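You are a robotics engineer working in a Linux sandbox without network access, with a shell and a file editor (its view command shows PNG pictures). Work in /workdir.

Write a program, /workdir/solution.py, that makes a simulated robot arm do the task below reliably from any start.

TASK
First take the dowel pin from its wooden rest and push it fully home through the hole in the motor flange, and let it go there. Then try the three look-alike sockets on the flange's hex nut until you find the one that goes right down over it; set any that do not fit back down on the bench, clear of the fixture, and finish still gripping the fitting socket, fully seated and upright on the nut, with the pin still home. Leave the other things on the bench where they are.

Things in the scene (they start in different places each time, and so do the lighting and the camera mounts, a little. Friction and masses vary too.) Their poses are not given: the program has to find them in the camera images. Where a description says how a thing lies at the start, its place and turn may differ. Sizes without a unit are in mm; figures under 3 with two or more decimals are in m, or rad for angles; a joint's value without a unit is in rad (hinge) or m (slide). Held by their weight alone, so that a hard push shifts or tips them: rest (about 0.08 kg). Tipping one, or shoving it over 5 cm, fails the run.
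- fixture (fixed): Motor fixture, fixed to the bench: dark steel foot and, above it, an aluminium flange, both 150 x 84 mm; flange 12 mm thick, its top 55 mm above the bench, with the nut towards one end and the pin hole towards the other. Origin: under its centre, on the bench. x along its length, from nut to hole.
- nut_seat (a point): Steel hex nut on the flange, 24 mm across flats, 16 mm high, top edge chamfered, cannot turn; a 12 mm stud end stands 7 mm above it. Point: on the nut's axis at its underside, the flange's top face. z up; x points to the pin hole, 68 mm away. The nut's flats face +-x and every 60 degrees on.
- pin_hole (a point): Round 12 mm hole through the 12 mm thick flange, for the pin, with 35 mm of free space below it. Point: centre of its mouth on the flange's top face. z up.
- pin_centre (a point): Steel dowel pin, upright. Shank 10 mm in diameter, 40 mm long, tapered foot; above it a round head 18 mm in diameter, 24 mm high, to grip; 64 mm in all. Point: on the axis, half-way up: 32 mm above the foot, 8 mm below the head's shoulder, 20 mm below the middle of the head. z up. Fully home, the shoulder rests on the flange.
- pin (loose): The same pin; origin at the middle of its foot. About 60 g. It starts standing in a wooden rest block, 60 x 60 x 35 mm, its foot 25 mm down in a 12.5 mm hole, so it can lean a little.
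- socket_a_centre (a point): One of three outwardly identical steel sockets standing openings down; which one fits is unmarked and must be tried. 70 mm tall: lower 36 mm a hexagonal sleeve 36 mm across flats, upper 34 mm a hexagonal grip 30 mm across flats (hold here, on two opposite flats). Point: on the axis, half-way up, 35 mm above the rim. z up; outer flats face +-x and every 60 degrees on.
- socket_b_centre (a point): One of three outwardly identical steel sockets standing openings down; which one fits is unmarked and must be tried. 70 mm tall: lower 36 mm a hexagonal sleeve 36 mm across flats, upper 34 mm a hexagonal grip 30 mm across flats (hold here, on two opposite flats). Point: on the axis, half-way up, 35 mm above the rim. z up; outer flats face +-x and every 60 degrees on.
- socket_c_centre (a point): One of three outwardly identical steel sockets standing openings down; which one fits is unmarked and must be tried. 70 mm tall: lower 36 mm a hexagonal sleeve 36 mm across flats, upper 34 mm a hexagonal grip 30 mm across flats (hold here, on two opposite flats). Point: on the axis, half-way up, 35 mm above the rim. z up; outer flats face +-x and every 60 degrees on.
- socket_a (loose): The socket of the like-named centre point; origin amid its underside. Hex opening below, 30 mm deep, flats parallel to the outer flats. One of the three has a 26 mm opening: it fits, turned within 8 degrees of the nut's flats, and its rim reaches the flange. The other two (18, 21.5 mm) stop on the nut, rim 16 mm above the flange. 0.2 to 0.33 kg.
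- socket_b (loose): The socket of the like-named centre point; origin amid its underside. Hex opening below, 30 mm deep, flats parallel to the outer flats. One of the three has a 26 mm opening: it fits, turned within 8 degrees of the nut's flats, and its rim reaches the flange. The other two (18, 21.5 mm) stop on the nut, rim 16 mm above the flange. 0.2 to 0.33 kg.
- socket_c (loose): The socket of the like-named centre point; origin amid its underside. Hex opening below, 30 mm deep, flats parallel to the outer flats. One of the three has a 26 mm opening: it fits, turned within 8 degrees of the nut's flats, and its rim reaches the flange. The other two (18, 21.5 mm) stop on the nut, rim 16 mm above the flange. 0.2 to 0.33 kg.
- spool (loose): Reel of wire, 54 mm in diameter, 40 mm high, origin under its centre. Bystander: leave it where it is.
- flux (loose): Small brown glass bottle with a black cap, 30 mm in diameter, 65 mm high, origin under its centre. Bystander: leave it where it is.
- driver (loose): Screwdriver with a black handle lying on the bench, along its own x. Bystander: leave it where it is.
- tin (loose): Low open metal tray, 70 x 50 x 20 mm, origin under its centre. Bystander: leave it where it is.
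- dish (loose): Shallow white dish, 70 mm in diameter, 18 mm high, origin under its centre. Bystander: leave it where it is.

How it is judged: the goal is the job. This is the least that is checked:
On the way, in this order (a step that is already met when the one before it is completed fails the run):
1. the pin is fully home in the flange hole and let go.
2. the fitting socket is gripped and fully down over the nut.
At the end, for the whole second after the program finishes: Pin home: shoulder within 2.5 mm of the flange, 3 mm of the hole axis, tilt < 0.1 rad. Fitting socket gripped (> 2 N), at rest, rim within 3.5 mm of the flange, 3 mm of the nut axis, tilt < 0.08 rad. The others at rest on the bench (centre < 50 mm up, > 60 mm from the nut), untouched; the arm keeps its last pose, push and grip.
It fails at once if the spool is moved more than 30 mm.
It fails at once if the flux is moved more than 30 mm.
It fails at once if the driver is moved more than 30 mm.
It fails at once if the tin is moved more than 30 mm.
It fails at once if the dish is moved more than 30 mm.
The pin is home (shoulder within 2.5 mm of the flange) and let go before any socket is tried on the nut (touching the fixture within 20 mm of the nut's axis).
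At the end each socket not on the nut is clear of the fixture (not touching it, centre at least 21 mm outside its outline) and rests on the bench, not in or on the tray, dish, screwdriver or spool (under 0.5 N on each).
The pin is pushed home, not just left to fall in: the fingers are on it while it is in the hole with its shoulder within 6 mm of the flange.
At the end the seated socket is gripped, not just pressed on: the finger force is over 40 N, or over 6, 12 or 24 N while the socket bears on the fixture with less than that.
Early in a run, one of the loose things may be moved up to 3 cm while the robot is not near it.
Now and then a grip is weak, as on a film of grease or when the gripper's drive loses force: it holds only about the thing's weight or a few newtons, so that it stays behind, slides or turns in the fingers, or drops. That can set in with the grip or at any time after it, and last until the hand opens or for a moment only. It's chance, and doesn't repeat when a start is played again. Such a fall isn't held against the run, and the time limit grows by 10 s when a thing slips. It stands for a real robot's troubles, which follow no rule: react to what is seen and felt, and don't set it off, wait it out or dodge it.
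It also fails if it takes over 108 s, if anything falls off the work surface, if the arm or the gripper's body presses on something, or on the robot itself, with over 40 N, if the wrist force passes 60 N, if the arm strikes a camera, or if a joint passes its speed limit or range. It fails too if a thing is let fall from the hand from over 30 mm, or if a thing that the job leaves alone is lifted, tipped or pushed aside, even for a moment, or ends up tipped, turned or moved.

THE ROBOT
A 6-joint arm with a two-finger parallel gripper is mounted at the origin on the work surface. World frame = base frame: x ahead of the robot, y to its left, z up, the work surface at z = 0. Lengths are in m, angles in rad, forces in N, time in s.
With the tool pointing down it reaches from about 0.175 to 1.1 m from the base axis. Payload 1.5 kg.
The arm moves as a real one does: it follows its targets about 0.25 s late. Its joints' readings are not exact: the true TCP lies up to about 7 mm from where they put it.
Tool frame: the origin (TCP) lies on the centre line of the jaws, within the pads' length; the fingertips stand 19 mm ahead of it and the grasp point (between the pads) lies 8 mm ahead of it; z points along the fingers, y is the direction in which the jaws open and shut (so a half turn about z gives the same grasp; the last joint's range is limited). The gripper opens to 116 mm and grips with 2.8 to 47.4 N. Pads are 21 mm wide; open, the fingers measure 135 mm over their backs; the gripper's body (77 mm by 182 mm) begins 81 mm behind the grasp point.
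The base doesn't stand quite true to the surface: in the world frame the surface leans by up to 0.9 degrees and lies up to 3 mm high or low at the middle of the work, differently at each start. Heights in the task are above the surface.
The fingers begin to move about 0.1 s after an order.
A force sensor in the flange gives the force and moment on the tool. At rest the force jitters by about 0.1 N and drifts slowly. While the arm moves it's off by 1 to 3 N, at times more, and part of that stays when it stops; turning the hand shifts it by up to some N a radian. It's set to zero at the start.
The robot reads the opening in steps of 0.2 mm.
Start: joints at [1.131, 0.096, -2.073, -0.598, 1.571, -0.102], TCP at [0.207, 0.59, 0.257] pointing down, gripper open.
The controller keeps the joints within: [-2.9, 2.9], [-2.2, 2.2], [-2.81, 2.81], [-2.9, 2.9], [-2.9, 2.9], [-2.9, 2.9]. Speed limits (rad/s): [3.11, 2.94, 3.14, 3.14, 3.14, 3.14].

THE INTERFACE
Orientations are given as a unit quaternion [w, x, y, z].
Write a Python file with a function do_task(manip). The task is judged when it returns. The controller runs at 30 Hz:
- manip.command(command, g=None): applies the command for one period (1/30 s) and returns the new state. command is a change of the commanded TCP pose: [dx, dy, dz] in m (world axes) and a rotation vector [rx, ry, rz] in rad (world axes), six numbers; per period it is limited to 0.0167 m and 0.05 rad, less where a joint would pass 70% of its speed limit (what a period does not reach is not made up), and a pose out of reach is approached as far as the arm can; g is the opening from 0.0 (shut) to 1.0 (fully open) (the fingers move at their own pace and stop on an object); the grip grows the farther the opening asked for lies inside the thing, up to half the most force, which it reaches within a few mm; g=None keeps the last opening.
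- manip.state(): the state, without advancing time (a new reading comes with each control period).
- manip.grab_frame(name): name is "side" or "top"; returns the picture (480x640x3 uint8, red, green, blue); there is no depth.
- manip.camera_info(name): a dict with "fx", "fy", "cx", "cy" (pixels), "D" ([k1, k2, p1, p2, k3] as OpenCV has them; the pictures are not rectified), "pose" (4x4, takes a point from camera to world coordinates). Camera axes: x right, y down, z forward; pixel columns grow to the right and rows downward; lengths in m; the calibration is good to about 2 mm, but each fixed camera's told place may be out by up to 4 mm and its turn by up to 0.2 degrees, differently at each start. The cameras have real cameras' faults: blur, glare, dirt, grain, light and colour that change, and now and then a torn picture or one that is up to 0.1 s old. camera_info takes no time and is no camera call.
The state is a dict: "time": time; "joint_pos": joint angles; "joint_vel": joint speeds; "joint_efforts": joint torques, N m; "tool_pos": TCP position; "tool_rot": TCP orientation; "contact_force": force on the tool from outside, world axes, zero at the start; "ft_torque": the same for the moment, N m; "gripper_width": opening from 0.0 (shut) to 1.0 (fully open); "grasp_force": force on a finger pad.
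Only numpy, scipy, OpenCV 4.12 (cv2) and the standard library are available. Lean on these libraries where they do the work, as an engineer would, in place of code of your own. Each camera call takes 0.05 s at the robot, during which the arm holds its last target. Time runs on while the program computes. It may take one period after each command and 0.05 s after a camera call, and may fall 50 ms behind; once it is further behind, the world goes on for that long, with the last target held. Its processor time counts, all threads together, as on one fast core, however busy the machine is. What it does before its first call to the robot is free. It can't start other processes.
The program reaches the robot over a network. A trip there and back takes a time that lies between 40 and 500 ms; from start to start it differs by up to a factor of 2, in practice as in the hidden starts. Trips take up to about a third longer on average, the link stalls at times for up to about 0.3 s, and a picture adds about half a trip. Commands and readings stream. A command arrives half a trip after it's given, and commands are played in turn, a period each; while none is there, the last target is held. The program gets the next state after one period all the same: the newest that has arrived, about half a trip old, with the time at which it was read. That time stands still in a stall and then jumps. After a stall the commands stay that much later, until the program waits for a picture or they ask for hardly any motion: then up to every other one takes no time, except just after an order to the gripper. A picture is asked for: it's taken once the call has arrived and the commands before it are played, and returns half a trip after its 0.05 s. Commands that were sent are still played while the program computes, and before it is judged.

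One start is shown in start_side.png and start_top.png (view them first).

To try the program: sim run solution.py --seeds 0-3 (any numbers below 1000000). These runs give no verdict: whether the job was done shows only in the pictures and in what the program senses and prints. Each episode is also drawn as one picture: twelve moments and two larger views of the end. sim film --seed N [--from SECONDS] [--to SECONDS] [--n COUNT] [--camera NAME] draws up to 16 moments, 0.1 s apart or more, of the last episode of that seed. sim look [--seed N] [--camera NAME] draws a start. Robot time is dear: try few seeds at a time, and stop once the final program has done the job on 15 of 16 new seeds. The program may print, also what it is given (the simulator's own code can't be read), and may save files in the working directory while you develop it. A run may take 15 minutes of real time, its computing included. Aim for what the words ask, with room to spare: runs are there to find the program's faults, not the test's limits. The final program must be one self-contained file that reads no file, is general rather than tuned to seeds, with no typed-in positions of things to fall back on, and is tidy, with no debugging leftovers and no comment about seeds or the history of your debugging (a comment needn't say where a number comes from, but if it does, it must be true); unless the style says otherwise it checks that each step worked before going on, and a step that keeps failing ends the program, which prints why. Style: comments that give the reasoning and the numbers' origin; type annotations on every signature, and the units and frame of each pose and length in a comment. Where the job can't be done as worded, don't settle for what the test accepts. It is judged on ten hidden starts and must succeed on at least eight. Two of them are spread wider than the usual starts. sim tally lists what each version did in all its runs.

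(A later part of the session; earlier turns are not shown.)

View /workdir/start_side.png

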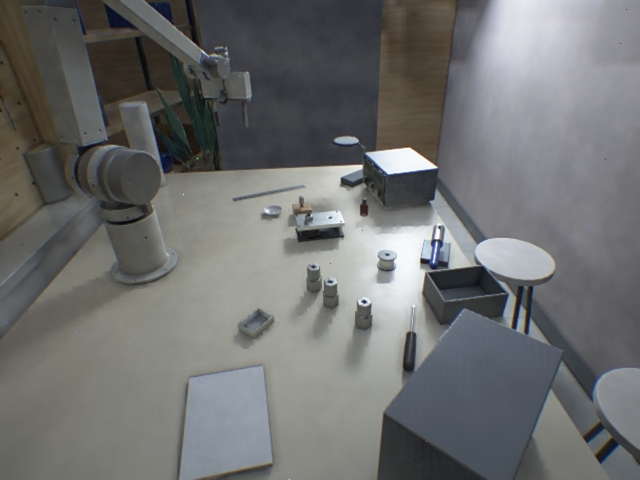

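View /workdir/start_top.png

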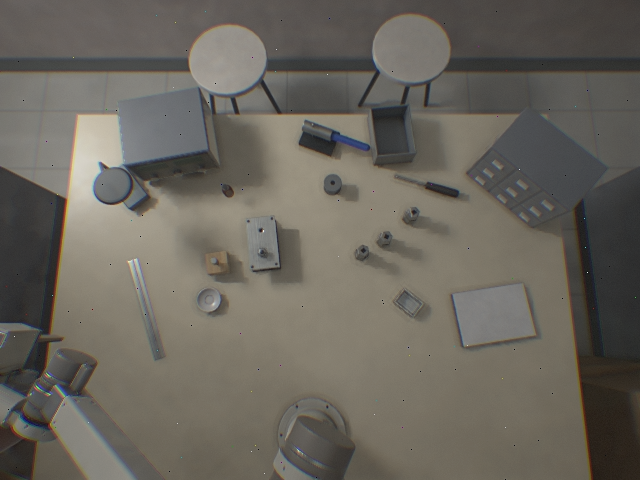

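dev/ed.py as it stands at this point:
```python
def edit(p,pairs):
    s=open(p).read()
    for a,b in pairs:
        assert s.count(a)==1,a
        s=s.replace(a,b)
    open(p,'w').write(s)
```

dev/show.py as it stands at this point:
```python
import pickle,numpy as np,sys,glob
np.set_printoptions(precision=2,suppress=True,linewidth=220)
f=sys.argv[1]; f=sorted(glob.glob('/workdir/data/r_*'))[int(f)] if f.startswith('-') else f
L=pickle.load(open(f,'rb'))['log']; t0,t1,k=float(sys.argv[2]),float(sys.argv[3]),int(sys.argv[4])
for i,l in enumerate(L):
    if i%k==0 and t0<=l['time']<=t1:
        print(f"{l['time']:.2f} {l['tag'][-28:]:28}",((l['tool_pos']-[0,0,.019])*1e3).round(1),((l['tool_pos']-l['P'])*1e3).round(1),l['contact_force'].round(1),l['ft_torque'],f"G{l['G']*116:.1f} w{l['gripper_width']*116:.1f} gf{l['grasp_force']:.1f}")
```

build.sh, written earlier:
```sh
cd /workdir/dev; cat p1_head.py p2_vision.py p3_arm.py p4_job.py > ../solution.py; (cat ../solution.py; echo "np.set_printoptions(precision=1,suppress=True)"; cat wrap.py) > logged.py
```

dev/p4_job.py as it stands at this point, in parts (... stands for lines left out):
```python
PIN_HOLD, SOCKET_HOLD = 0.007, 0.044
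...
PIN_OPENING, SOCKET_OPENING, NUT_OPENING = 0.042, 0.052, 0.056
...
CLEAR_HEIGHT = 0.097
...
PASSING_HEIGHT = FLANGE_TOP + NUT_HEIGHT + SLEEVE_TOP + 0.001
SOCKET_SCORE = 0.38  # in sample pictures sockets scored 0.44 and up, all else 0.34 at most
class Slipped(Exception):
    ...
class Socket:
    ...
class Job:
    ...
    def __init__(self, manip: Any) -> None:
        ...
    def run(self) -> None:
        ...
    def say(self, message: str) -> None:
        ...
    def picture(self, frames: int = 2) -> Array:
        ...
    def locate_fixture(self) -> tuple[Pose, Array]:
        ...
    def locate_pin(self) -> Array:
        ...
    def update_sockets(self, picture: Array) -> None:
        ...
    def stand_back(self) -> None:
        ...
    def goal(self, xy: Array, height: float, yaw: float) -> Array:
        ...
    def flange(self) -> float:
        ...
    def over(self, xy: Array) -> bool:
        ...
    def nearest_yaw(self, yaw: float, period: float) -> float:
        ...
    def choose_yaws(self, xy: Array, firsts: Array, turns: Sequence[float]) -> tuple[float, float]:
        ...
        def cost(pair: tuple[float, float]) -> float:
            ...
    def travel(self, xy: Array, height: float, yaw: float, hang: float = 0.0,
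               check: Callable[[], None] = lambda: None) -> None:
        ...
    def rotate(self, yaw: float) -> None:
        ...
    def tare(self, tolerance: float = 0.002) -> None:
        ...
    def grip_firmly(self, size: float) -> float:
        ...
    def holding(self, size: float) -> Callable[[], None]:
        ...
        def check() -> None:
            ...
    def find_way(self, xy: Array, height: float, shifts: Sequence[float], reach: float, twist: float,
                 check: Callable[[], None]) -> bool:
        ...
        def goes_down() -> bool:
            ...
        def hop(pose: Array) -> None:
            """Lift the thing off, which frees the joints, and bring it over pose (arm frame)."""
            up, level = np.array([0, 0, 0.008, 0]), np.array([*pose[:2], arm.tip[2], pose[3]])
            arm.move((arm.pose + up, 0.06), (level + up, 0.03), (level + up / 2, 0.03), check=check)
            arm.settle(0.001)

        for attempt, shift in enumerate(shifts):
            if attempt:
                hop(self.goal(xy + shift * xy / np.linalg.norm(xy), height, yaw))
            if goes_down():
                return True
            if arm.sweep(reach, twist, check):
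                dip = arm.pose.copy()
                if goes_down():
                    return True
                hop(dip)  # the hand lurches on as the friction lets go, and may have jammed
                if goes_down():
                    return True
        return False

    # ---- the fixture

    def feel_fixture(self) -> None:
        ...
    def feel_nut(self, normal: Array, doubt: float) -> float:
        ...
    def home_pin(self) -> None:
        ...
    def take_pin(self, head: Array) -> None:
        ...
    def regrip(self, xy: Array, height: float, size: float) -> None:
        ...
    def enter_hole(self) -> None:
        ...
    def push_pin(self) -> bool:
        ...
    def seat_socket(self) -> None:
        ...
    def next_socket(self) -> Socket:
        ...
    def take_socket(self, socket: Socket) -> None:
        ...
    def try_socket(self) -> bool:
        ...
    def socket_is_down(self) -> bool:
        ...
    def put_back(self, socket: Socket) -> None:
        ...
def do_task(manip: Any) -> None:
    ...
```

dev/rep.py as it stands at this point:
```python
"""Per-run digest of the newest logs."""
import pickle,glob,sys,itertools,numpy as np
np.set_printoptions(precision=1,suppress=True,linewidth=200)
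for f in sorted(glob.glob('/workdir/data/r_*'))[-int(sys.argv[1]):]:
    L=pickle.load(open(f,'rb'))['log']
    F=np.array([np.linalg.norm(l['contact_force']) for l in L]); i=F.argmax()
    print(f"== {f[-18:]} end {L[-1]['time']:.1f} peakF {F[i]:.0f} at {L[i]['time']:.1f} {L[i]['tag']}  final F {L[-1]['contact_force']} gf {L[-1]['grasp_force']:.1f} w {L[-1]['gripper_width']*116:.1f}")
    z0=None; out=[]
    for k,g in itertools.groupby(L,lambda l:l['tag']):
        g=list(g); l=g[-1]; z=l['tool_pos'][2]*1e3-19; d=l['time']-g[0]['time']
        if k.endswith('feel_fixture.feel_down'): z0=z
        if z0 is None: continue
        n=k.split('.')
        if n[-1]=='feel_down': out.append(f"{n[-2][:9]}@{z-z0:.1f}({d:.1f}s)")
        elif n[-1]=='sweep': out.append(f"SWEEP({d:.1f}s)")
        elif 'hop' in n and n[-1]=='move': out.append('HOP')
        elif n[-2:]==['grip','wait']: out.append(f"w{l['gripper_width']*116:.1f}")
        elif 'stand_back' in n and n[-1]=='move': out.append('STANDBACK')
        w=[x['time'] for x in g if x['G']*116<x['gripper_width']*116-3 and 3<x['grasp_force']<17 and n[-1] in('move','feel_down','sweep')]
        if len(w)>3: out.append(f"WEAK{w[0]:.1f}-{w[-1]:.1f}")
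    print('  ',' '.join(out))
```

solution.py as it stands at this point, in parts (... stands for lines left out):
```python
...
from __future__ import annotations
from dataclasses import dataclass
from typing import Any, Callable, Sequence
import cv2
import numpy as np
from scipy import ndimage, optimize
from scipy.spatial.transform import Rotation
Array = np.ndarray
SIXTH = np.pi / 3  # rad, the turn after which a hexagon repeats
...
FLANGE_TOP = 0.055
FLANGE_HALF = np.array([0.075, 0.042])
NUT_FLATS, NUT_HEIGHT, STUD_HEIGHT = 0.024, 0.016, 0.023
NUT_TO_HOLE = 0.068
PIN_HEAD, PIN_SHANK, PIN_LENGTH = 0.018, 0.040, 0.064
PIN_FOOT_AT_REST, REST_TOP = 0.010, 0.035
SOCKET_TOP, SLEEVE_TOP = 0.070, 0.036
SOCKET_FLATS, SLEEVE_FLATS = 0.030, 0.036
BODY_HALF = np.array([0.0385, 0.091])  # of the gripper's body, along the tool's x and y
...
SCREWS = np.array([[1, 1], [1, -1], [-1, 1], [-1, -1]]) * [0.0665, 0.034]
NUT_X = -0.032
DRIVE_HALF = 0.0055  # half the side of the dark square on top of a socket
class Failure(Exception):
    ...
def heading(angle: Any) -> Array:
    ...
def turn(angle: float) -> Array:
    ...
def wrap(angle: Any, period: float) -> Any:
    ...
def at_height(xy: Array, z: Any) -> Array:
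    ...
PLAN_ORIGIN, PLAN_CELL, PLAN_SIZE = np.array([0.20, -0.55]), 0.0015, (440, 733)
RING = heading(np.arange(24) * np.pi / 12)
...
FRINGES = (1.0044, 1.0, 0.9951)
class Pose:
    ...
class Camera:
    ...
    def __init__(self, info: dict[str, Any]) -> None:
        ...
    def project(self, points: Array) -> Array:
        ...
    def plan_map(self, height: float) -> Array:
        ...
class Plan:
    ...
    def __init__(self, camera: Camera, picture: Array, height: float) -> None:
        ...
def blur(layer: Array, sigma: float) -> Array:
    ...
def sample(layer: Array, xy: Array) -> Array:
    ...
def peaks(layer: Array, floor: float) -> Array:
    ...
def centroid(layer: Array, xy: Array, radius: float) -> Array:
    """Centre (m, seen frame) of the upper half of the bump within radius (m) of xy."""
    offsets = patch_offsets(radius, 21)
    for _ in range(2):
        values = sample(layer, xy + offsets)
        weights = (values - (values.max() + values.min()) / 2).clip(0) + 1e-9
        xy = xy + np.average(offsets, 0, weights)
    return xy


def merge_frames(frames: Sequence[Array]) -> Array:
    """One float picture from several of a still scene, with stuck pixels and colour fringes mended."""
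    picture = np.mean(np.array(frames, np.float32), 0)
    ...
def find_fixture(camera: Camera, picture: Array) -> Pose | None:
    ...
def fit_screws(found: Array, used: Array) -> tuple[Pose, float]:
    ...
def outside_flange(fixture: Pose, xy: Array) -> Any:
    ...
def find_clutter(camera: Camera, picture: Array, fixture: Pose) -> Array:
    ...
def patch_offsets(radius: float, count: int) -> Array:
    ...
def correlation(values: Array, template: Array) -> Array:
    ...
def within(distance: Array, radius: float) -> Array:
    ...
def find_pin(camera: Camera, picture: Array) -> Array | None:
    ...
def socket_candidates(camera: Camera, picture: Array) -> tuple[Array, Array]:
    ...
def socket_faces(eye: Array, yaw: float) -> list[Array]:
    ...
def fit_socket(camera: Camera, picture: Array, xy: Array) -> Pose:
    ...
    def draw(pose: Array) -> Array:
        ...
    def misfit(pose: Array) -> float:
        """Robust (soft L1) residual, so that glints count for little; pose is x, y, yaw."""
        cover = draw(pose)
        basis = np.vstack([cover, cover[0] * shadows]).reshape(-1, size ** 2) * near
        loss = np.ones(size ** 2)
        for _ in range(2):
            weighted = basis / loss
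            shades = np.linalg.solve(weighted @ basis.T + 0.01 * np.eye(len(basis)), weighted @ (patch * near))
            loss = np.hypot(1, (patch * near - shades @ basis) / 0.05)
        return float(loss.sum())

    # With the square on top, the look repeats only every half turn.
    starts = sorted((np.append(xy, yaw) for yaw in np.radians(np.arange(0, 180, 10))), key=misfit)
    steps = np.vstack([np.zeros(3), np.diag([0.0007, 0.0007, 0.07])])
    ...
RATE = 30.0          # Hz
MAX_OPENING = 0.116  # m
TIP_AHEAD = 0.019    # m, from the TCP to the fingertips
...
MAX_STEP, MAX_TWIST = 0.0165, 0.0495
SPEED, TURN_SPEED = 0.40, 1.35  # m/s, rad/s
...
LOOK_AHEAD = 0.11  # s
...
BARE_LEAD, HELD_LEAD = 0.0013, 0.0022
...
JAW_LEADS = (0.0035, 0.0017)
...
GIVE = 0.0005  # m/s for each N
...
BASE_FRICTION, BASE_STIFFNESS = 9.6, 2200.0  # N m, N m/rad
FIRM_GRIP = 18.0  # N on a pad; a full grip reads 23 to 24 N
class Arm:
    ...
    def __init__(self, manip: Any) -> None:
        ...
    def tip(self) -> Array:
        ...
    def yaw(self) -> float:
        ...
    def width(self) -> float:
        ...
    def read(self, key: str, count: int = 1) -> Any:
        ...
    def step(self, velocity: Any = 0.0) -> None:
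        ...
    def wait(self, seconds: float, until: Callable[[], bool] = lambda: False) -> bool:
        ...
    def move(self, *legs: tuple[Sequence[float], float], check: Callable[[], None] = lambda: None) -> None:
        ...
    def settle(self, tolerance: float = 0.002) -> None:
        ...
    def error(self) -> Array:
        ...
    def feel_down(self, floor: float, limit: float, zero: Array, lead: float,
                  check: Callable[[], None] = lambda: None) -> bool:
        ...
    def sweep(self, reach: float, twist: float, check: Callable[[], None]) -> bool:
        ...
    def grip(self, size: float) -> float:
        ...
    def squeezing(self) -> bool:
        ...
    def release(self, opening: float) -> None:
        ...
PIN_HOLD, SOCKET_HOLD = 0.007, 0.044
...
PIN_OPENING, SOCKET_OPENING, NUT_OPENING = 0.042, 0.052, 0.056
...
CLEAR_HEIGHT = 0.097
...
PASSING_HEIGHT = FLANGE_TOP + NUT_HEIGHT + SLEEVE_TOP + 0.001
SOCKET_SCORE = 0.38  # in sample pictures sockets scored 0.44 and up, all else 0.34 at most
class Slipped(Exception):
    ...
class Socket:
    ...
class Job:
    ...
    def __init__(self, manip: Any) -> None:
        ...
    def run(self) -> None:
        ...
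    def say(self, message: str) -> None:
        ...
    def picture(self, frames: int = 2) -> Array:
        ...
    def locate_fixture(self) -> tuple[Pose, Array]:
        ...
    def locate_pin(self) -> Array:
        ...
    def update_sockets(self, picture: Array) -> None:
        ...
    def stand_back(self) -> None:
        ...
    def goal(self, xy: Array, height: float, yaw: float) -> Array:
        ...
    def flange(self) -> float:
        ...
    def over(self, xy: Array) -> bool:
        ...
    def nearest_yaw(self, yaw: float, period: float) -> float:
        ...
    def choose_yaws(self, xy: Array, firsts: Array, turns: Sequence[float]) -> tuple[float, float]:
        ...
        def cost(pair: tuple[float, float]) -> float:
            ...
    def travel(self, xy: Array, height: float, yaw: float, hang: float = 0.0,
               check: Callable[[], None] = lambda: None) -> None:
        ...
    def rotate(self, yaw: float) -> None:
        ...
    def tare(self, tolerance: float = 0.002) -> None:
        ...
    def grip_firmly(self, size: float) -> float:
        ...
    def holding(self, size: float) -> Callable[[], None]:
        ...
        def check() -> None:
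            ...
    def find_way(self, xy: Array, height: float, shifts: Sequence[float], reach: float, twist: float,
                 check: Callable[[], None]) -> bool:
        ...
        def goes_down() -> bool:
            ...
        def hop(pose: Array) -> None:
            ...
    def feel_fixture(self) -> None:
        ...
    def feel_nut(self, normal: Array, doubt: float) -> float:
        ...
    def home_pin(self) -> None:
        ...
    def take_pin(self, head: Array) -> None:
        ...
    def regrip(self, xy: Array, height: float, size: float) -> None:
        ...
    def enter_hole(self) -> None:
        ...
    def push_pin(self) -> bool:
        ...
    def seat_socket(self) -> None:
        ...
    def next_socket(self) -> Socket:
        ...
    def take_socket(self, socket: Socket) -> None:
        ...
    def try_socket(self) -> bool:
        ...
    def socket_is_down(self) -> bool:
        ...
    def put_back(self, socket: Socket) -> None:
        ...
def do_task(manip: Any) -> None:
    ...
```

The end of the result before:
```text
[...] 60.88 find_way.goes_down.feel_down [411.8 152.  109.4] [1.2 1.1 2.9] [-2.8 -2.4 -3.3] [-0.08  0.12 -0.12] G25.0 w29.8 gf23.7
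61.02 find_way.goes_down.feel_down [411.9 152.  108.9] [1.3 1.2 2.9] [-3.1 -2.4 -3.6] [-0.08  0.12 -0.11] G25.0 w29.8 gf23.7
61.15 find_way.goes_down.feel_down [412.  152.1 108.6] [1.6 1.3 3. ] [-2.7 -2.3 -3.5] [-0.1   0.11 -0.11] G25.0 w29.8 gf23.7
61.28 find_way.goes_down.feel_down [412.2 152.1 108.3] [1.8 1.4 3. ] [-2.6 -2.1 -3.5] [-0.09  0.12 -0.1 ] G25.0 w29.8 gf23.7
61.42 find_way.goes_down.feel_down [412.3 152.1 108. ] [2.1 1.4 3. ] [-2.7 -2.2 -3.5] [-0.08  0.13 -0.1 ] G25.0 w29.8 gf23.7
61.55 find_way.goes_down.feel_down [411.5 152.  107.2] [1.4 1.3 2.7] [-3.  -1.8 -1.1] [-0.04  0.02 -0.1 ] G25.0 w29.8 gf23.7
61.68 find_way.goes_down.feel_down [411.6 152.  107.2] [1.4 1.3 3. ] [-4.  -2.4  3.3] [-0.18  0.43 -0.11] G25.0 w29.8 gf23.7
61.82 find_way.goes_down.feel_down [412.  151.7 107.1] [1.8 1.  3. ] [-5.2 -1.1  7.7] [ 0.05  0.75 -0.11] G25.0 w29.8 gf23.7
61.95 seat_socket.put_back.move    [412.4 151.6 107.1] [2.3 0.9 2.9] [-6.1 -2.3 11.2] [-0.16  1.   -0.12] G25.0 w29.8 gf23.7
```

```bash
cd /workdir; python3 - <<'E'
import sys; sys.path.insert(0,'dev')
from ed import edit
edit('dev/p4_job.py',[('''            if goes_down():
                return True
            if arm.sweep(reach, twist, check):
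                dip = arm.pose.copy()
                if goes_down():
                    return True
                hop(dip)  # the hand lurches on as the friction lets go, and may have jammed
                if goes_down():
                    return True
''','''            for _ in range(2):
                if goes_down():
                    return True
                if not arm.sweep(reach, twist, check):
                    break
                dip = arm.pose.copy()
                if goes_down():
                    return True
                hop(dip)  # the hand lurches on as the friction lets go, and may have overshot
'''),('arm.settle(0.001)\n','arm.settle(0.0015)\n')])
E
cat > dev/weak.py <<'E'
import pickle,glob,numpy as np,itertools,sys
tot=0;n=0;grips=0
for f in sorted(glob.glob('/workdir/data/r_*'))[-int(sys.argv[1]):]:
    L=pickle.load(open(f,'rb'))['log']; n+=1
    held=lambda l: l['G'] is not None and l['G']*116<l['gripper_width']*116-3.5 and l['grasp_force']>1 and 'feel_fixture' not in l['tag']
    for k,g in itertools.groupby(L,held):
        g=list(g)
        if not k or len(g)<5: continue
        grips+=1; tot+=g[-1]['time']-g[0]['time']
        w=[x for x in g[2:] if x['grasp_force']<22.4]
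        if len(w)>1: print(f[-12:],f"grip {g[0]['time']:.1f}-{g[-1]['time']:.1f} w{g[3]['gripper_width']*116:.0f} weak {w[0]['time']:.1f}-{w[-1]['time']:.1f} n={len(w)} gf {np.median([x['grasp_force'] for x in w]):.1f}",w[0]['tag'])
print(n,'runs',grips,'grips',tot,'s')
E
python3 dev/weak.py 30; sh dev/build.sh; sim run dev/logged.py --seeds 104,97,9,23; python3 dev/rep.py 4; python3 dev/weak.py 4
```

```text
2700.258.pkl grip 7.7-8.0 w54 weak 7.8-8.0 n=8 gf 8.1 wait
2916.340.pkl grip 17.8-29.4 w17 weak 18.0-29.4 n=343 gf 10.3 home_pin.take_pin.move
3088.786.pkl grip 19.5-19.6 w19 weak 19.6-19.6 n=3 gf 3.9 take_pin.grip.wait
3088.786.pkl grip 19.8-48.8 w19 weak 19.9-20.0 n=5 gf 4.2 take_pin.grip.wait
3141.320.pkl grip 21.6-21.8 w18 weak 21.7-21.8 n=3 gf 7.2 take_pin.grip.wait
3141.320.pkl grip 22.0-58.7 w18 weak 22.1-22.2 n=6 gf 5.9 take_pin.grip.wait
4131.824.pkl grip 24.4-36.1 w17 weak 29.4-29.5 n=3 gf 6.7 find_way.goes_down.feel_down
4146.554.pkl grip 42.3-43.0 w30 weak 42.5-43.0 n=16 gf 7.3 try_socket.travel.move
4414.020.pkl grip 52.3-66.8 w30 weak 57.3-57.6 n=11 gf 21.5 try_socket.find_way.sweep
4414.020.pkl grip 71.6-78.8 w30 weak 72.2-72.2 n=2 gf 19.3 try_socket.travel.move
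21 runs 61 grips 592.4085000000001 s
seed 104: ran (81.13 s, 0.53 s of it while the program computed)
  peaks (forces smoothed over 0.04 s; joint_speed as a share of its limit): {'wrist_N': 24.55, 'joint_speed': 0.43}
  printed:
     16.5 s  the nut is felt [ 1.6 -5.1 -4.8] mm from where it was seen
     33.4 s  the pin is home
     45.2 s  this socket does not fit
     61.3 s  this socket does not fit
     79.7 s  the fitting socket is seated
seed 97: ran (9.02 s, 0.26 s of it while the program computed)
  peaks (forces smoothed over 0.04 s; joint_speed as a share of its limit): {'wrist_N': 28.59, 'joint_speed': 0.56}
  printed:
    Stopped: the arm does not reach its target
seed 9: ran (47.57 s, 0.53 s of it while the program computed)
  peaks (forces smoothed over 0.04 s; joint_speed as a share of its limit): {'wrist_N': 26.61, 'joint_speed': 0.56}
  printed:
     15.4 s  the nut is felt [-7.6 -3.8 -5.3] mm from where it was seen
     30.4 s  the pin is home
     46.1 s  the fitting socket is seated
seed 23: ran (90.9 s, 0.46 s of it while the program computed)
  peaks (forces smoothed over 0.04 s; joint_speed as a share of its limit): {'wrist_N': 34.29, 'joint_speed': 0.44}
  printed:
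     17.1 s  the nut is felt [-3.7  0.3 -1. ] mm from where it was seen
     35.2 s  the pin is home
     49.8 s  this socket does not fit
     68.2 s  this socket does not fit
     89.4 s  the fitting socket is seated
seed 9 drawn, picture: /workdir/pics/film_55_9.png
seed 23 drawn, picture: /workdir/pics/film_55_23.png
seed 97 drawn, picture: /workdir/pics/film_55_97.png
seed 104 drawn, picture: /workdir/pics/film_55_104.png
4 run
== 1799224701.723.pkl end 7.6 peakF 34 at 7.3 feel_fixture.settle.wait  final F [ 8.9 31.9 -3.2] gf 10.4 w 55.7
   
== 1799224735.984.pkl end 46.1 peakF 29 at 30.3 push_pin.release.wait  final F [-4.4 -2.6  1.7] gf 23.7 w 29.8
   feel_fixt@0.0(3.8s) w17.3 w17.3 goes_down@35.4(3.0s) push_pin@7.7(3.5s) w29.8 goes_down@53.3(2.9s) try_socke@42.8(1.8s) w29.8 w29.8
== 1799224763.366.pkl end 79.7 peakF 26 at 33.3 push_pin.release.wait  final F [0.7 0.1 1.3] gf 23.6 w 29.8
   feel_fixt@0.0(4.3s) w17.5 w17.5 goes_down@35.4(3.4s) push_pin@3.0(4.6s) w30.0 goes_down@57.9(3.1s) SWEEP(2.0s) put_back@-11.2(1.1s) w29.8 goes_down@58.9(2.9s) SWEEP(1.8s) put_back@-10.9(1.0s) w30.0 goes_down@53.5(3.5s) try_socke@45.8(1.6s) w29.8 w29.8
== 1799224775.763.pkl end 89.4 peakF 37 at 8.4 run.feel_fixture.wait  final F [-9.1 -8.8 -3.3] gf 23.7 w 29.8
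   feel_fixt@0.0(4.0s) w17.3 w17.3 goes_down@35.4(4.7s) push_pin@9.1(4.6s) w30.2 goes_down@56.1(3.5s) SWEEP(2.8s) put_back@-10.4(1.3s) w29.8 goes_down@56.4(4.1s) SWEEP(2.1s) put_back@-11.6(1.6s) w29.8 goes_down@53.4(3.9s) try_socke@41.3(3.1s) w29.8 w29.8
4735.984.pkl grip 20.5-30.1 w17 weak 21.0-21.1 n=4 gf 9.3 home_pin.take_pin.move
4775.763.pkl grip 59.4-73.0 w30 weak 65.2-65.8 n=18 gf 21.1 find_way.goes_down.feel_down
4 runs 13 grips 108.1083 s
```

```bash
cd /workdir; python3 dev/show.py data/r_1799224701.723.pkl 2 8 4; sim film --seed 97 --from 2 --to 9 --n 6 --camera top
```

View /workdir/pics/film_55_97.png

```text
2.12 run.feel_fixture.move        [410.6 279.4 165.9] [-66.  113.4  32.8] [ 2.6  2.8 -0.3] [-0.03  0.06 -0.07] G56.0 w56.0 gf0.0
2.27 run.feel_fixture.move        [437.4 237.7 155.4] [-64.4 111.2  32.2] [ 2.7  1.3 -0.6] [-0.04  0.09 -0.07] G56.0 w56.0 gf0.0
2.39 run.feel_fixture.move        [458.4 200.  144. ] [-68.5 112.8  30.5] [ 3.8  1.8 -0.9] [-0.05  0.08 -0.08] G56.0 w56.0 gf0.0
2.53 run.feel_fixture.move        [481.7 158.  131. ] [-59.6  93.3  30. ] [4.1 2.2 0.5] [-0.13  0.08 -0.1 ] G56.0 w56.0 gf0.0
2.67 run.feel_fixture.move        [504.7 133.1 121.8] [-32.3  61.7  37.9] [4.  1.1 0.1] [-0.16  0.05 -0.1 ] G56.0 w56.0 gf0.0
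2.80 run.feel_fixture.move        [520.7 128.8 111. ] [-15.2  55.8  43.3] [4.7 3.8 1.4] [-0.05  0.02 -0.1 ] G56.0 w56.0 gf0.0
2.93 run.feel_fixture.move        [526.3 128.8  96.5] [-9.6 55.8 37. ] [3.2 4.2 0.4] [-0.06  0.06 -0.1 ] G56.0 w56.0 gf0.0
3.06 run.feel_fixture.move        [527.3 130.9  82. ] [-8.7 57.9 19.5] [3.4 3.9 0.1] [-0.03  0.09 -0.11] G56.0 w56.0 gf0.0
3.20 feel_fixture.settle.wait     [527.3 132.8  68.7] [-8.7 59.8  5.7] [3.3 4.5 0.1] [-0.02  0.09 -0.11] G56.0 w56.0 gf0.0
3.33 feel_fixture.settle.wait     [527.7 134.   64.5] [-8.3 61.   1.5] [3.7 3.6 0.1] [-0.03  0.09 -0.11] G56.0 w56.0 gf0.0
3.47 feel_fixture.settle.wait     [529.3 134.9  65. ] [-6.7 61.9  2. ] [3.8 3.7 0.4] [-0.03  0.07 -0.09] G56.0 w56.0 gf0.0
3.60 feel_fixture.settle.wait     [529.5 135.2  64.7] [-6.5 62.2  1.7] [3.2 3.7 0.3] [-0.04  0.07 -0.1 ] G56.0 w56.0 gf0.0
3.73 feel_fixture.settle.wait     [529.3 135.2  64.2] [-6.6 62.2  1.2] [ 3.5  3.5 -0.2] [-0.03  0.07 -0.1 ] G56.0 w56.0 gf0.0
3.87 feel_fixture.settle.wait     [529.3 135.2  64. ] [-6.7 62.2  1. ] [3.3 3.7 0.2] [-0.03  0.08 -0.09] G56.0 w56.0 gf0.0
4.00 feel_fixture.settle.wait     [529.2 135.2  63.8] [-6.7 62.2  0.8] [3.6 3.5 0.2] [-0.04  0.08 -0.11] G56.0 w56.0 gf0.0
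4.13 feel_fixture.settle.wait     [529.2 135.2  63.8] [-6.7 62.2  0.8] [3.5 3.8 0.2] [-0.04  0.07 -0.1 ] G56.0 w56.0 gf0.0
4.27 feel_fixture.settle.wait     [529.2 135.2  63.8] [-6.7 62.2  0.8] [3.5 3.6 0.2] [-0.02  0.08 -0.1 ] G56.0 w56.0 gf0.0
4.40 feel_fixture.settle.wait     [529.2 135.2  63.8] [-6.7 62.2  0.8] [3.4 3.8 0.2] [-0.04  0.07 -0.1 ] G56.0 w56.0 gf0.0
4.53 feel_fixture.settle.wait     [529.2 135.2  63.8] [-6.7 62.2  0.8] [3.6 3.8 0.2] [-0.04  0.08 -0.09] G56.0 w56.0 gf0.0
4.67 feel_fixture.settle.wait     [529.2 135.2  63.8] [-10.3  95.    1.2] [3.6 3.7 0.3] [-0.03  0.08 -0.11] G56.0 w56.0 gf0.0
4.80 feel_fixture.settle.wait     [529.2 135.1  63.8] [-13.4 123.6   1.6] [3.1 3.6 0.2] [-0.03  0.08 -0.11] G56.0 w56.0 gf0.0
4.93 feel_fixture.settle.wait     [530.4 132.9  64.4] [-12.3 121.4   2.2] [3.7 4.3 0.4] [-0.    0.08 -0.11] G56.0 w56.0 gf0.0
5.07 feel_fixture.settle.wait     [532.2 126.7  65. ] [-10.4 115.2   2.8] [3.8 4.3 0.7] [-0.03  0.1  -0.12] G56.0 w56.0 gf0.0
5.19 feel_fixture.settle.wait     [532.6 122.   64.7] [-10.  110.5   2.5] [3.8 4.4 0.1] [-0.04  0.07 -0.11] G56.0 w56.0 gf0.0
5.33 feel_fixture.settle.wait     [531.4 119.8  63.8] [-11.3 108.3   1.6] [4.7 9.8 1.8] [ 1.14 -0.1  -0.04] G56.0 w56.0 gf2.4
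5.46 feel_fixture.settle.wait     [531.3 119.7  63.8] [-11.3 108.2   1.6] [ 5.1 11.2  2.2] [ 1.41 -0.22  0.  ] G56.0 w55.9 gf2.9
5.60 feel_fixture.settle.wait     [531.4 119.7  63.8] [-11.3 108.2   1.6] [ 5.1 11.6  2.6] [ 1.47 -0.2   0.  ] G56.0 w55.9 gf3.0
5.73 feel_fixture.settle.wait     [531.4 119.6  63.8] [-11.2 108.1   1.6] [ 3.6 10.9  5.4] [ 1.22  0.04 -0.08] G56.0 w55.9 gf3.6
5.86 feel_fixture.settle.wait     [531.4 119.6  63.8] [-11.2 108.1   1.6] [ 3.7 11.   5.5] [ 1.21  0.05 -0.08] G56.0 w55.9 gf3.6
6.00 feel_fixture.settle.wait     [531.4 119.6  63.8] [-11.2 108.1   1.6] [ 3.6 11.   5.2] [ 1.22  0.05 -0.07] G56.0 w55.9 gf3.6
6.13 feel_fixture.settle.wait     [531.4 119.6  63.8] [-12.8 124.6   1.9] [ 3.8 11.1  5.7] [ 1.21  0.06 -0.09] G56.0 w55.9 gf3.6
6.26 feel_fixture.settle.wait     [531.4 119.6  63.8] [-15.6 153.6   2.5] [ 4.  11.1  5.5] [ 1.23  0.05 -0.07] G56.0 w55.9 gf3.6
6.40 feel_fixture.settle.wait     [531.4 119.1  63.9] [-15.5 153.1   2.6] [ 2.8 18.6  6.4] [ 2.81  0.27 -0.08] G56.0 w55.9 gf7.1
6.53 feel_fixture.settle.wait     [531.3 118.7  63.9] [-15.6 152.7   2.6] [ 5.2 28.   2.6] [ 4.99 -0.24  0.11] G56.0 w55.7 gf10.0
6.66 feel_fixture.settle.wait     [531.2 118.6  64. ] [-15.7 152.6   2.6] [ 7.4 30.  -1. ] [ 5.63 -0.76  0.28] G56.0 w55.7 gf10.0
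6.80 feel_fixture.settle.wait     [531.1 118.6  64. ] [-15.8 152.5   2.6] [ 8.4 31.2 -2.6] [ 5.94 -0.93  0.33] G56.0 w55.7 gf10.2
6.93 feel_fixture.settle.wait     [531.1 118.5  64. ] [-15.8 152.5   2.6] [ 8.5 32.  -2.6] [ 6.08 -0.96  0.35] G56.0 w55.7 gf10.3
7.07 feel_fixture.settle.wait     [531.1 118.5  64. ] [-15.8 152.5   2.6] [ 8.8 32.3 -2.8] [ 6.14 -0.98  0.37] G56.0 w55.7 gf10.4
7.20 feel_fixture.settle.wait     [531.1 118.5  64. ] [-15.8 152.5   2.6] [ 9.  32.  -2.9] [ 6.14 -0.99  0.36] G56.0 w55.7 gf10.4
7.33 feel_fixture.settle.wait     [531.1 118.5  64. ] [-15.8 152.5   2.6] [ 8.7 31.8 -3. ] [ 6.16 -1.02  0.36] G56.0 w55.7 gf10.4
7.47 feel_fixture.settle.wait     [531.1 118.5  64. ] [-15.8 152.5   2.6] [ 8.9 32.1 -2.9] [ 6.15 -1.01  0.38] G56.0 w55.7 gf10.4
7.60 feel_fixture.settle.wait     [531.1 118.5  64. ] [-15.8 152.5   2.6] [ 8.9 31.9 -3.2] [ 6.16 -1.01  0.36] G56.0 w55.7 gf10.4
picture: /workdir/pics/part_2_97.png
```

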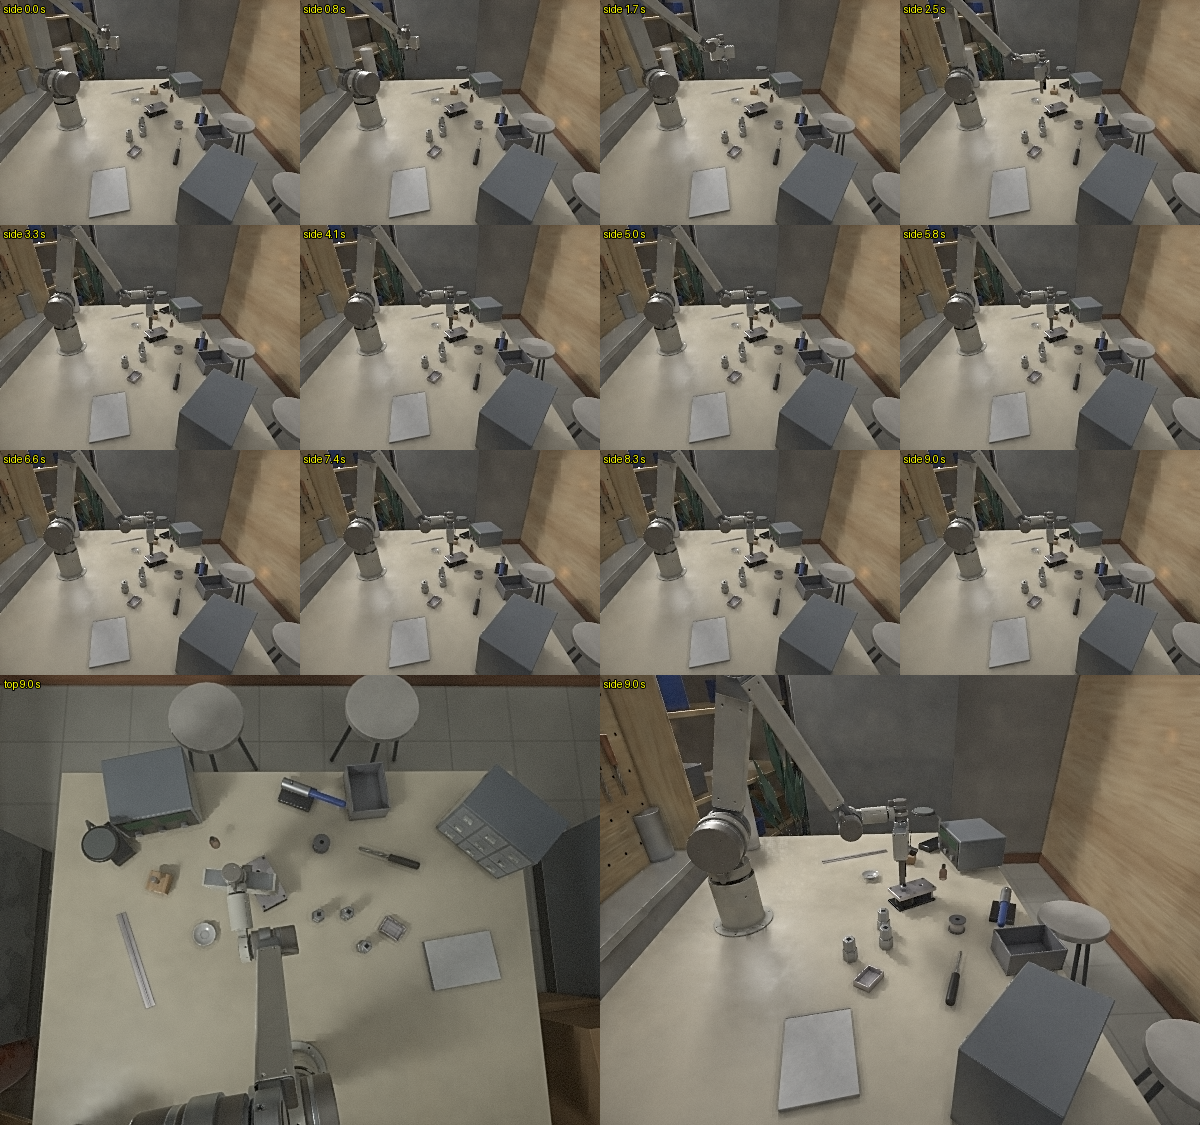

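```bash
cd /workdir; python3 - <<'E'
import pickle,glob,numpy as np,itertools
lo=[]
for f in sorted(glob.glob('/workdir/data/r_*'))[-16:]:
    L=pickle.load(open(f,'rb'))['log']
    held=lambda l: l['G']*116<l['gripper_width']*116-3.5 and l['grasp_force']>1 and 'feel_fixture' not in l['tag']
    for k,g in itertools.groupby(L,held):
        g=list(g)
        if k and len(g)>4: lo.append(round(min(x['grasp_force'] for x in g[2:]),1))
print(sorted(lo))
E
python3 dev/show.py data/r_1799224414.020.pkl 72.0 72.5 1; python3 dev/show.py data/r_1799224775.763.pkl 65.0 66.2 3;  python3 dev/show.py data/r_1799224775.763.pkl 86.5 90 4
```

```text
[5.8, 7.2, 8.3, 18.1, 21.1, 21.5, 23.0, 23.3, 23.3, 23.5, 23.5, 23.5, 23.5, 23.5, 23.6, 23.6, 23.6, 23.6, 23.6, 23.6, 23.6, 23.6, 23.6, 23.6, 23.6, 23.6, 23.6, 23.6, 23.6, 23.7, 23.7, 23.7, 23.7, 23.7, 23.7, 23.7, 23.7, 23.7, 23.7, 23.7, 23.7, 23.7, 23.7, 23.7, 23.7, 23.7, 23.7, 23.7, 23.7]
72.02 try_socket.travel.move       [ 417.9 -340.4   38.3] [  0.4   0.2 -37.9] [ 0.1  0.7 -0.8] [ 0.02 -0.    0.01] G25.0 w29.8 gf23.7
72.05 try_socket.travel.move       [ 417.8 -340.4   38.3] [  0.3   0.3 -42.9] [ 0.2  0.7 -2.8] [0.03 0.   0.03] G25.0 w29.8 gf23.7
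72.08 try_socket.travel.move       [ 417.5 -340.    38.7] [  0.    0.6 -47.5] [ 0.1  0.7 -3.2] [ 0.01 -0.01  0.02] G25.0 w29.8 gf23.7
72.12 try_socket.travel.move       [ 417.  -339.5   39.8] [ -0.5   1.1 -51.4] [ 0.1  0.5 -3.2] [0.03 0.03 0.02] G25.0 w29.8 gf23.7
72.15 try_socket.travel.move       [ 416.7 -339.2   42. ] [ -0.8   1.4 -54.2] [-0.3 -0.  -3.6] [0.03 0.05 0.02] G25.0 w29.8 gf23.7
72.17 try_socket.travel.move       [ 416.6 -339.1   44.4] [ -0.9   1.5 -56.8] [-0.2  0.2 -2.8] [0.03 0.04 0.03] G25.0 w29.8 gf20.4
72.22 try_socket.travel.move       [ 416.7 -339.2   49.7] [ -0.8   1.4 -56.6] [-0.4  0.6 -2.8] [0.03 0.02 0.02] G25.0 w29.8 gf18.1
72.25 try_socket.travel.move       [ 416.8 -339.3   54.4] [ -0.7   1.3 -56.9] [-0.8  1.7 -3.7] [0.13 0.11 0.02] G25.0 w29.8 gf23.7
72.28 try_socket.travel.move       [ 416.8 -339.3   59.3] [ -0.6   1.3 -56.9] [-0.5  0.2 -2.2] [-0.02 -0.02  0.03] G25.0 w29.8 gf23.7
72.32 try_socket.travel.move       [ 416.8 -339.3   64.2] [ -0.7   1.3 -57.1] [-0.3  0.6 -3. ] [0.03 0.   0.02] G25.0 w29.8 gf23.7
72.35 try_socket.travel.move       [ 416.6 -339.2   69. ] [ -0.8   1.3 -57.2] [-0.5  0.5 -3.4] [0.05 0.04 0.02] G25.0 w29.8 gf23.7
72.38 try_socket.travel.move       [ 416.6 -339.1   73.9] [ -0.9   0.2 -56.9] [ 0.2  1.2 -3.7] [0.05 0.03 0.03] G25.0 w29.8 gf23.7
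72.42 try_socket.travel.move       [ 416.6 -339.1   78.8] [ -0.8  -3.1 -55.8] [ 0.3 -0.2 -3.2] [0.04 0.03 0.03] G25.0 w29.8 gf23.7
72.45 try_socket.travel.move       [ 416.6 -339.1   83.7] [ -0.7  -9.6 -53.4] [ 0.3  0.3 -2.6] [0.02 0.03 0.03] G25.0 w29.8 gf23.7
72.47 try_socket.travel.move       [ 416.7 -339.2   87.4] [ -0.5 -19.7 -50.9] [ 0.8  0.3 -2.9] [0.05 0.02 0.02] G25.0 w29.8 gf23.7
65.04 find_way.goes_down.feel_down [459.9  66.  113. ] [-0.1  0.8  2.9] [-2.4 -7.2 -2.9] [ 0.04 -0.01  0.09] G25.0 w29.8 gf23.7
65.15 find_way.goes_down.feel_down [459.9  66.  112.6] [-0.   0.8  2.8] [-2.1 -7.4 -2.8] [ 0.05 -0.02  0.09] G25.0 w29.8 gf23.7
65.25 find_way.goes_down.feel_down [460.   66.  112.2] [0.  0.8 2.8] [-2.1 -7.2 -1.8] [ 0.03 -0.03  0.1 ] G25.0 w29.8 gf22.4
65.34 find_way.goes_down.feel_down [460.5  66.1 112.2] [0.5 0.8 2.9] [-2.8 -6.2  1.9] [0.19 0.12 0.1 ] G25.0 w29.8 gf21.2
65.46 find_way.goes_down.feel_down [460.7  66.1 111.8] [0.7 0.9 2.8] [-2.3 -6.2  2.3] [0.25 0.07 0.09] G25.0 w29.8 gf21.1
65.56 find_way.goes_down.feel_down [460.7  66.1 111.4] [0.7 0.9 2.8] [-2.3 -5.8  2.1] [0.23 0.05 0.08] G25.0 w29.8 gf21.1
65.64 find_way.goes_down.feel_down [460.7  66.1 111. ] [0.7 0.9 2.9] [-2.4 -5.8  2. ] [0.25 0.03 0.09] G25.0 w29.8 gf21.1
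65.76 find_way.goes_down.feel_down [460.7  66.1 110.6] [0.7 0.9 2.9] [-2.2 -5.9  2.3] [0.25 0.03 0.09] G25.0 w29.8 gf21.1
65.86 find_way.goes_down.feel_down [460.8  66.1 110.4] [0.8 0.9 2.9] [-3.3 -5.9  4.8] [0.27 0.3  0.08] G25.0 w29.8 gf23.7
65.94 find_way.goes_down.feel_down [461.1  66.  110.4] [1.1 0.8 2.9] [-4.4 -7.   8. ] [0.06 0.54 0.09] G25.0 w29.8 gf23.7
66.05 find_way.goes_down.feel_down [461.4  66.  110.3] [1.4 0.8 2.9] [-5.1 -7.1 10.4] [0.02 0.73 0.08] G25.0 w29.8 gf23.7
66.16 try_socket.find_way.sweep    [461.8  66.  110.3] [1.6 2.5 2.9] [-5.7 -7.  12.9] [0.02 0.91 0.09] G25.0 w29.8 gf23.7
86.62 _socket.try_socket.feel_down [460.5  65.4  99.5] [ 0.2 -0.2  2.8] [-9.5 -9.  -2.3] [ 0.03 -0.06 -0.08] G25.0 w29.8 gf23.7
86.75 _socket.try_socket.feel_down [460.5  65.4  98.9] [ 0.2 -0.2  2.8] [-9.3 -9.1 -2.6] [ 0.03 -0.05 -0.08] G25.0 w29.8 gf23.7
86.88 _socket.try_socket.feel_down [460.5  65.4  98.3] [ 0.3 -0.3  2.8] [-9.1 -9.  -2.3] [ 0.03 -0.05 -0.08] G25.0 w29.8 gf23.7
87.02 _socket.try_socket.feel_down [460.6  65.4  97.7] [ 0.3 -0.3  2.8] [-9.2 -9.1 -2.4] [ 0.02 -0.05 -0.08] G25.0 w29.8 gf23.7
87.16 _socket.try_socket.feel_down [460.5  65.4  97.1] [ 0.3 -0.3  2.8] [-9.3 -8.8 -2.4] [ 0.03 -0.05 -0.08] G25.0 w29.8 gf23.7
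87.29 _socket.try_socket.feel_down [460.5  65.4  96.5] [ 0.3 -0.3  2.8] [-8.9 -9.4 -2.6] [-0.01 -0.04 -0.08] G25.0 w29.8 gf23.7
87.42 _socket.try_socket.feel_down [460.5  65.9  95.9] [0.2 0.2 2.8] [-9.  -9.  -2.1] [ 0.03 -0.05 -0.08] G25.0 w29.8 gf23.7
87.55 _socket.try_socket.feel_down [460.4  66.2  95.3] [0.2 0.5 2.8] [-9.2 -8.8 -2.1] [ 0.02 -0.05 -0.08] G25.0 w29.8 gf23.7
87.68 _socket.try_socket.feel_down [461.   66.2  95.3] [0.7 0.5 2.9] [-10.7  -8.7   4.9] [-0.09  0.37 -0.09] G25.0 w29.8 gf23.7
87.83 socket_is_down.release.wait  [461.5  66.2  95.2] [1.2 0.5 0.7] [-17.1  -9.2  16.5] [-0.39  2.03 -0.15] G33.0 w29.8 gf23.8
87.95 socket_is_down.release.wait  [461.6  66.2  95.2] [1.3 0.5 0.6] [-23.4  -9.9  24.8] [-0.62  3.43 -0.17] G33.0 w29.8 gf23.8
88.09 socket_is_down.release.wait  [461.6  66.3  95. ] [1.3 0.6 0.5] [-8.5 -8.7  0.8] [ 0.03 -0.11 -0.07] G33.0 w31.9 gf0.0
88.22 y_socket.socket_is_down.wait [461.5  66.3  95. ] [1.2 0.6 0.4] [-9.8 -8.4 -0.5] [ 0.01 -0.03 -0.06] G33.0 w32.9 gf0.0
88.36 y_socket.socket_is_down.wait [460.9  66.3  94.5] [ 0.6  0.6 -0. ] [-9.3 -8.8 -0.3] [ 0.02 -0.05 -0.08] G33.0 w33.1 gf0.0
88.49 grip_firmly.grip.wait        [460.4  66.3  94.1] [ 0.1  0.6 -0.5] [-9.4 -8.8 -0.2] [ 0.03 -0.04 -0.08] G25.0 w33.1 gf0.0
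88.62 grip_firmly.grip.wait        [460.1  66.3  93.9] [-0.2  0.6 -0.6] [-8.9 -9.   0.1] [ 0.03 -0.04 -0.08] G25.0 w33.1 gf0.0
88.76 grip_firmly.grip.wait        [460.3  66.3  94.7] [0.  0.6 0.2] [-8.6 -8.2 -0.7] [ 0.16 -0.18 -0.08] G25.0 w32.1 gf0.4
88.89 run.seat_socket.wait         [460.1  66.3  94.9] [-0.2  0.6  0.3] [-9.1 -8.8 -3. ] [ 0.01 -0.03 -0.08] G25.0 w29.8 gf23.7
89.03 run.seat_socket.wait         [460.2  66.3  95. ] [-0.1  0.6  0.5] [-8.9 -8.7 -3.1] [ 0.01 -0.03 -0.08] G25.0 w29.8 gf23.7
89.15 run.seat_socket.wait         [460.2  66.3  95.1] [-0.1  0.6  0.6] [-9.2 -8.6 -3.2] [ 0.01 -0.03 -0.08] G25.0 w29.8 gf23.7
89.29 run.seat_socket.wait         [460.2  66.3  95.1] [-0.1  0.6  0.6] [-9.  -8.6 -3.1] [ 0.01 -0.03 -0.07] G25.0 w29.8 gf23.7
```

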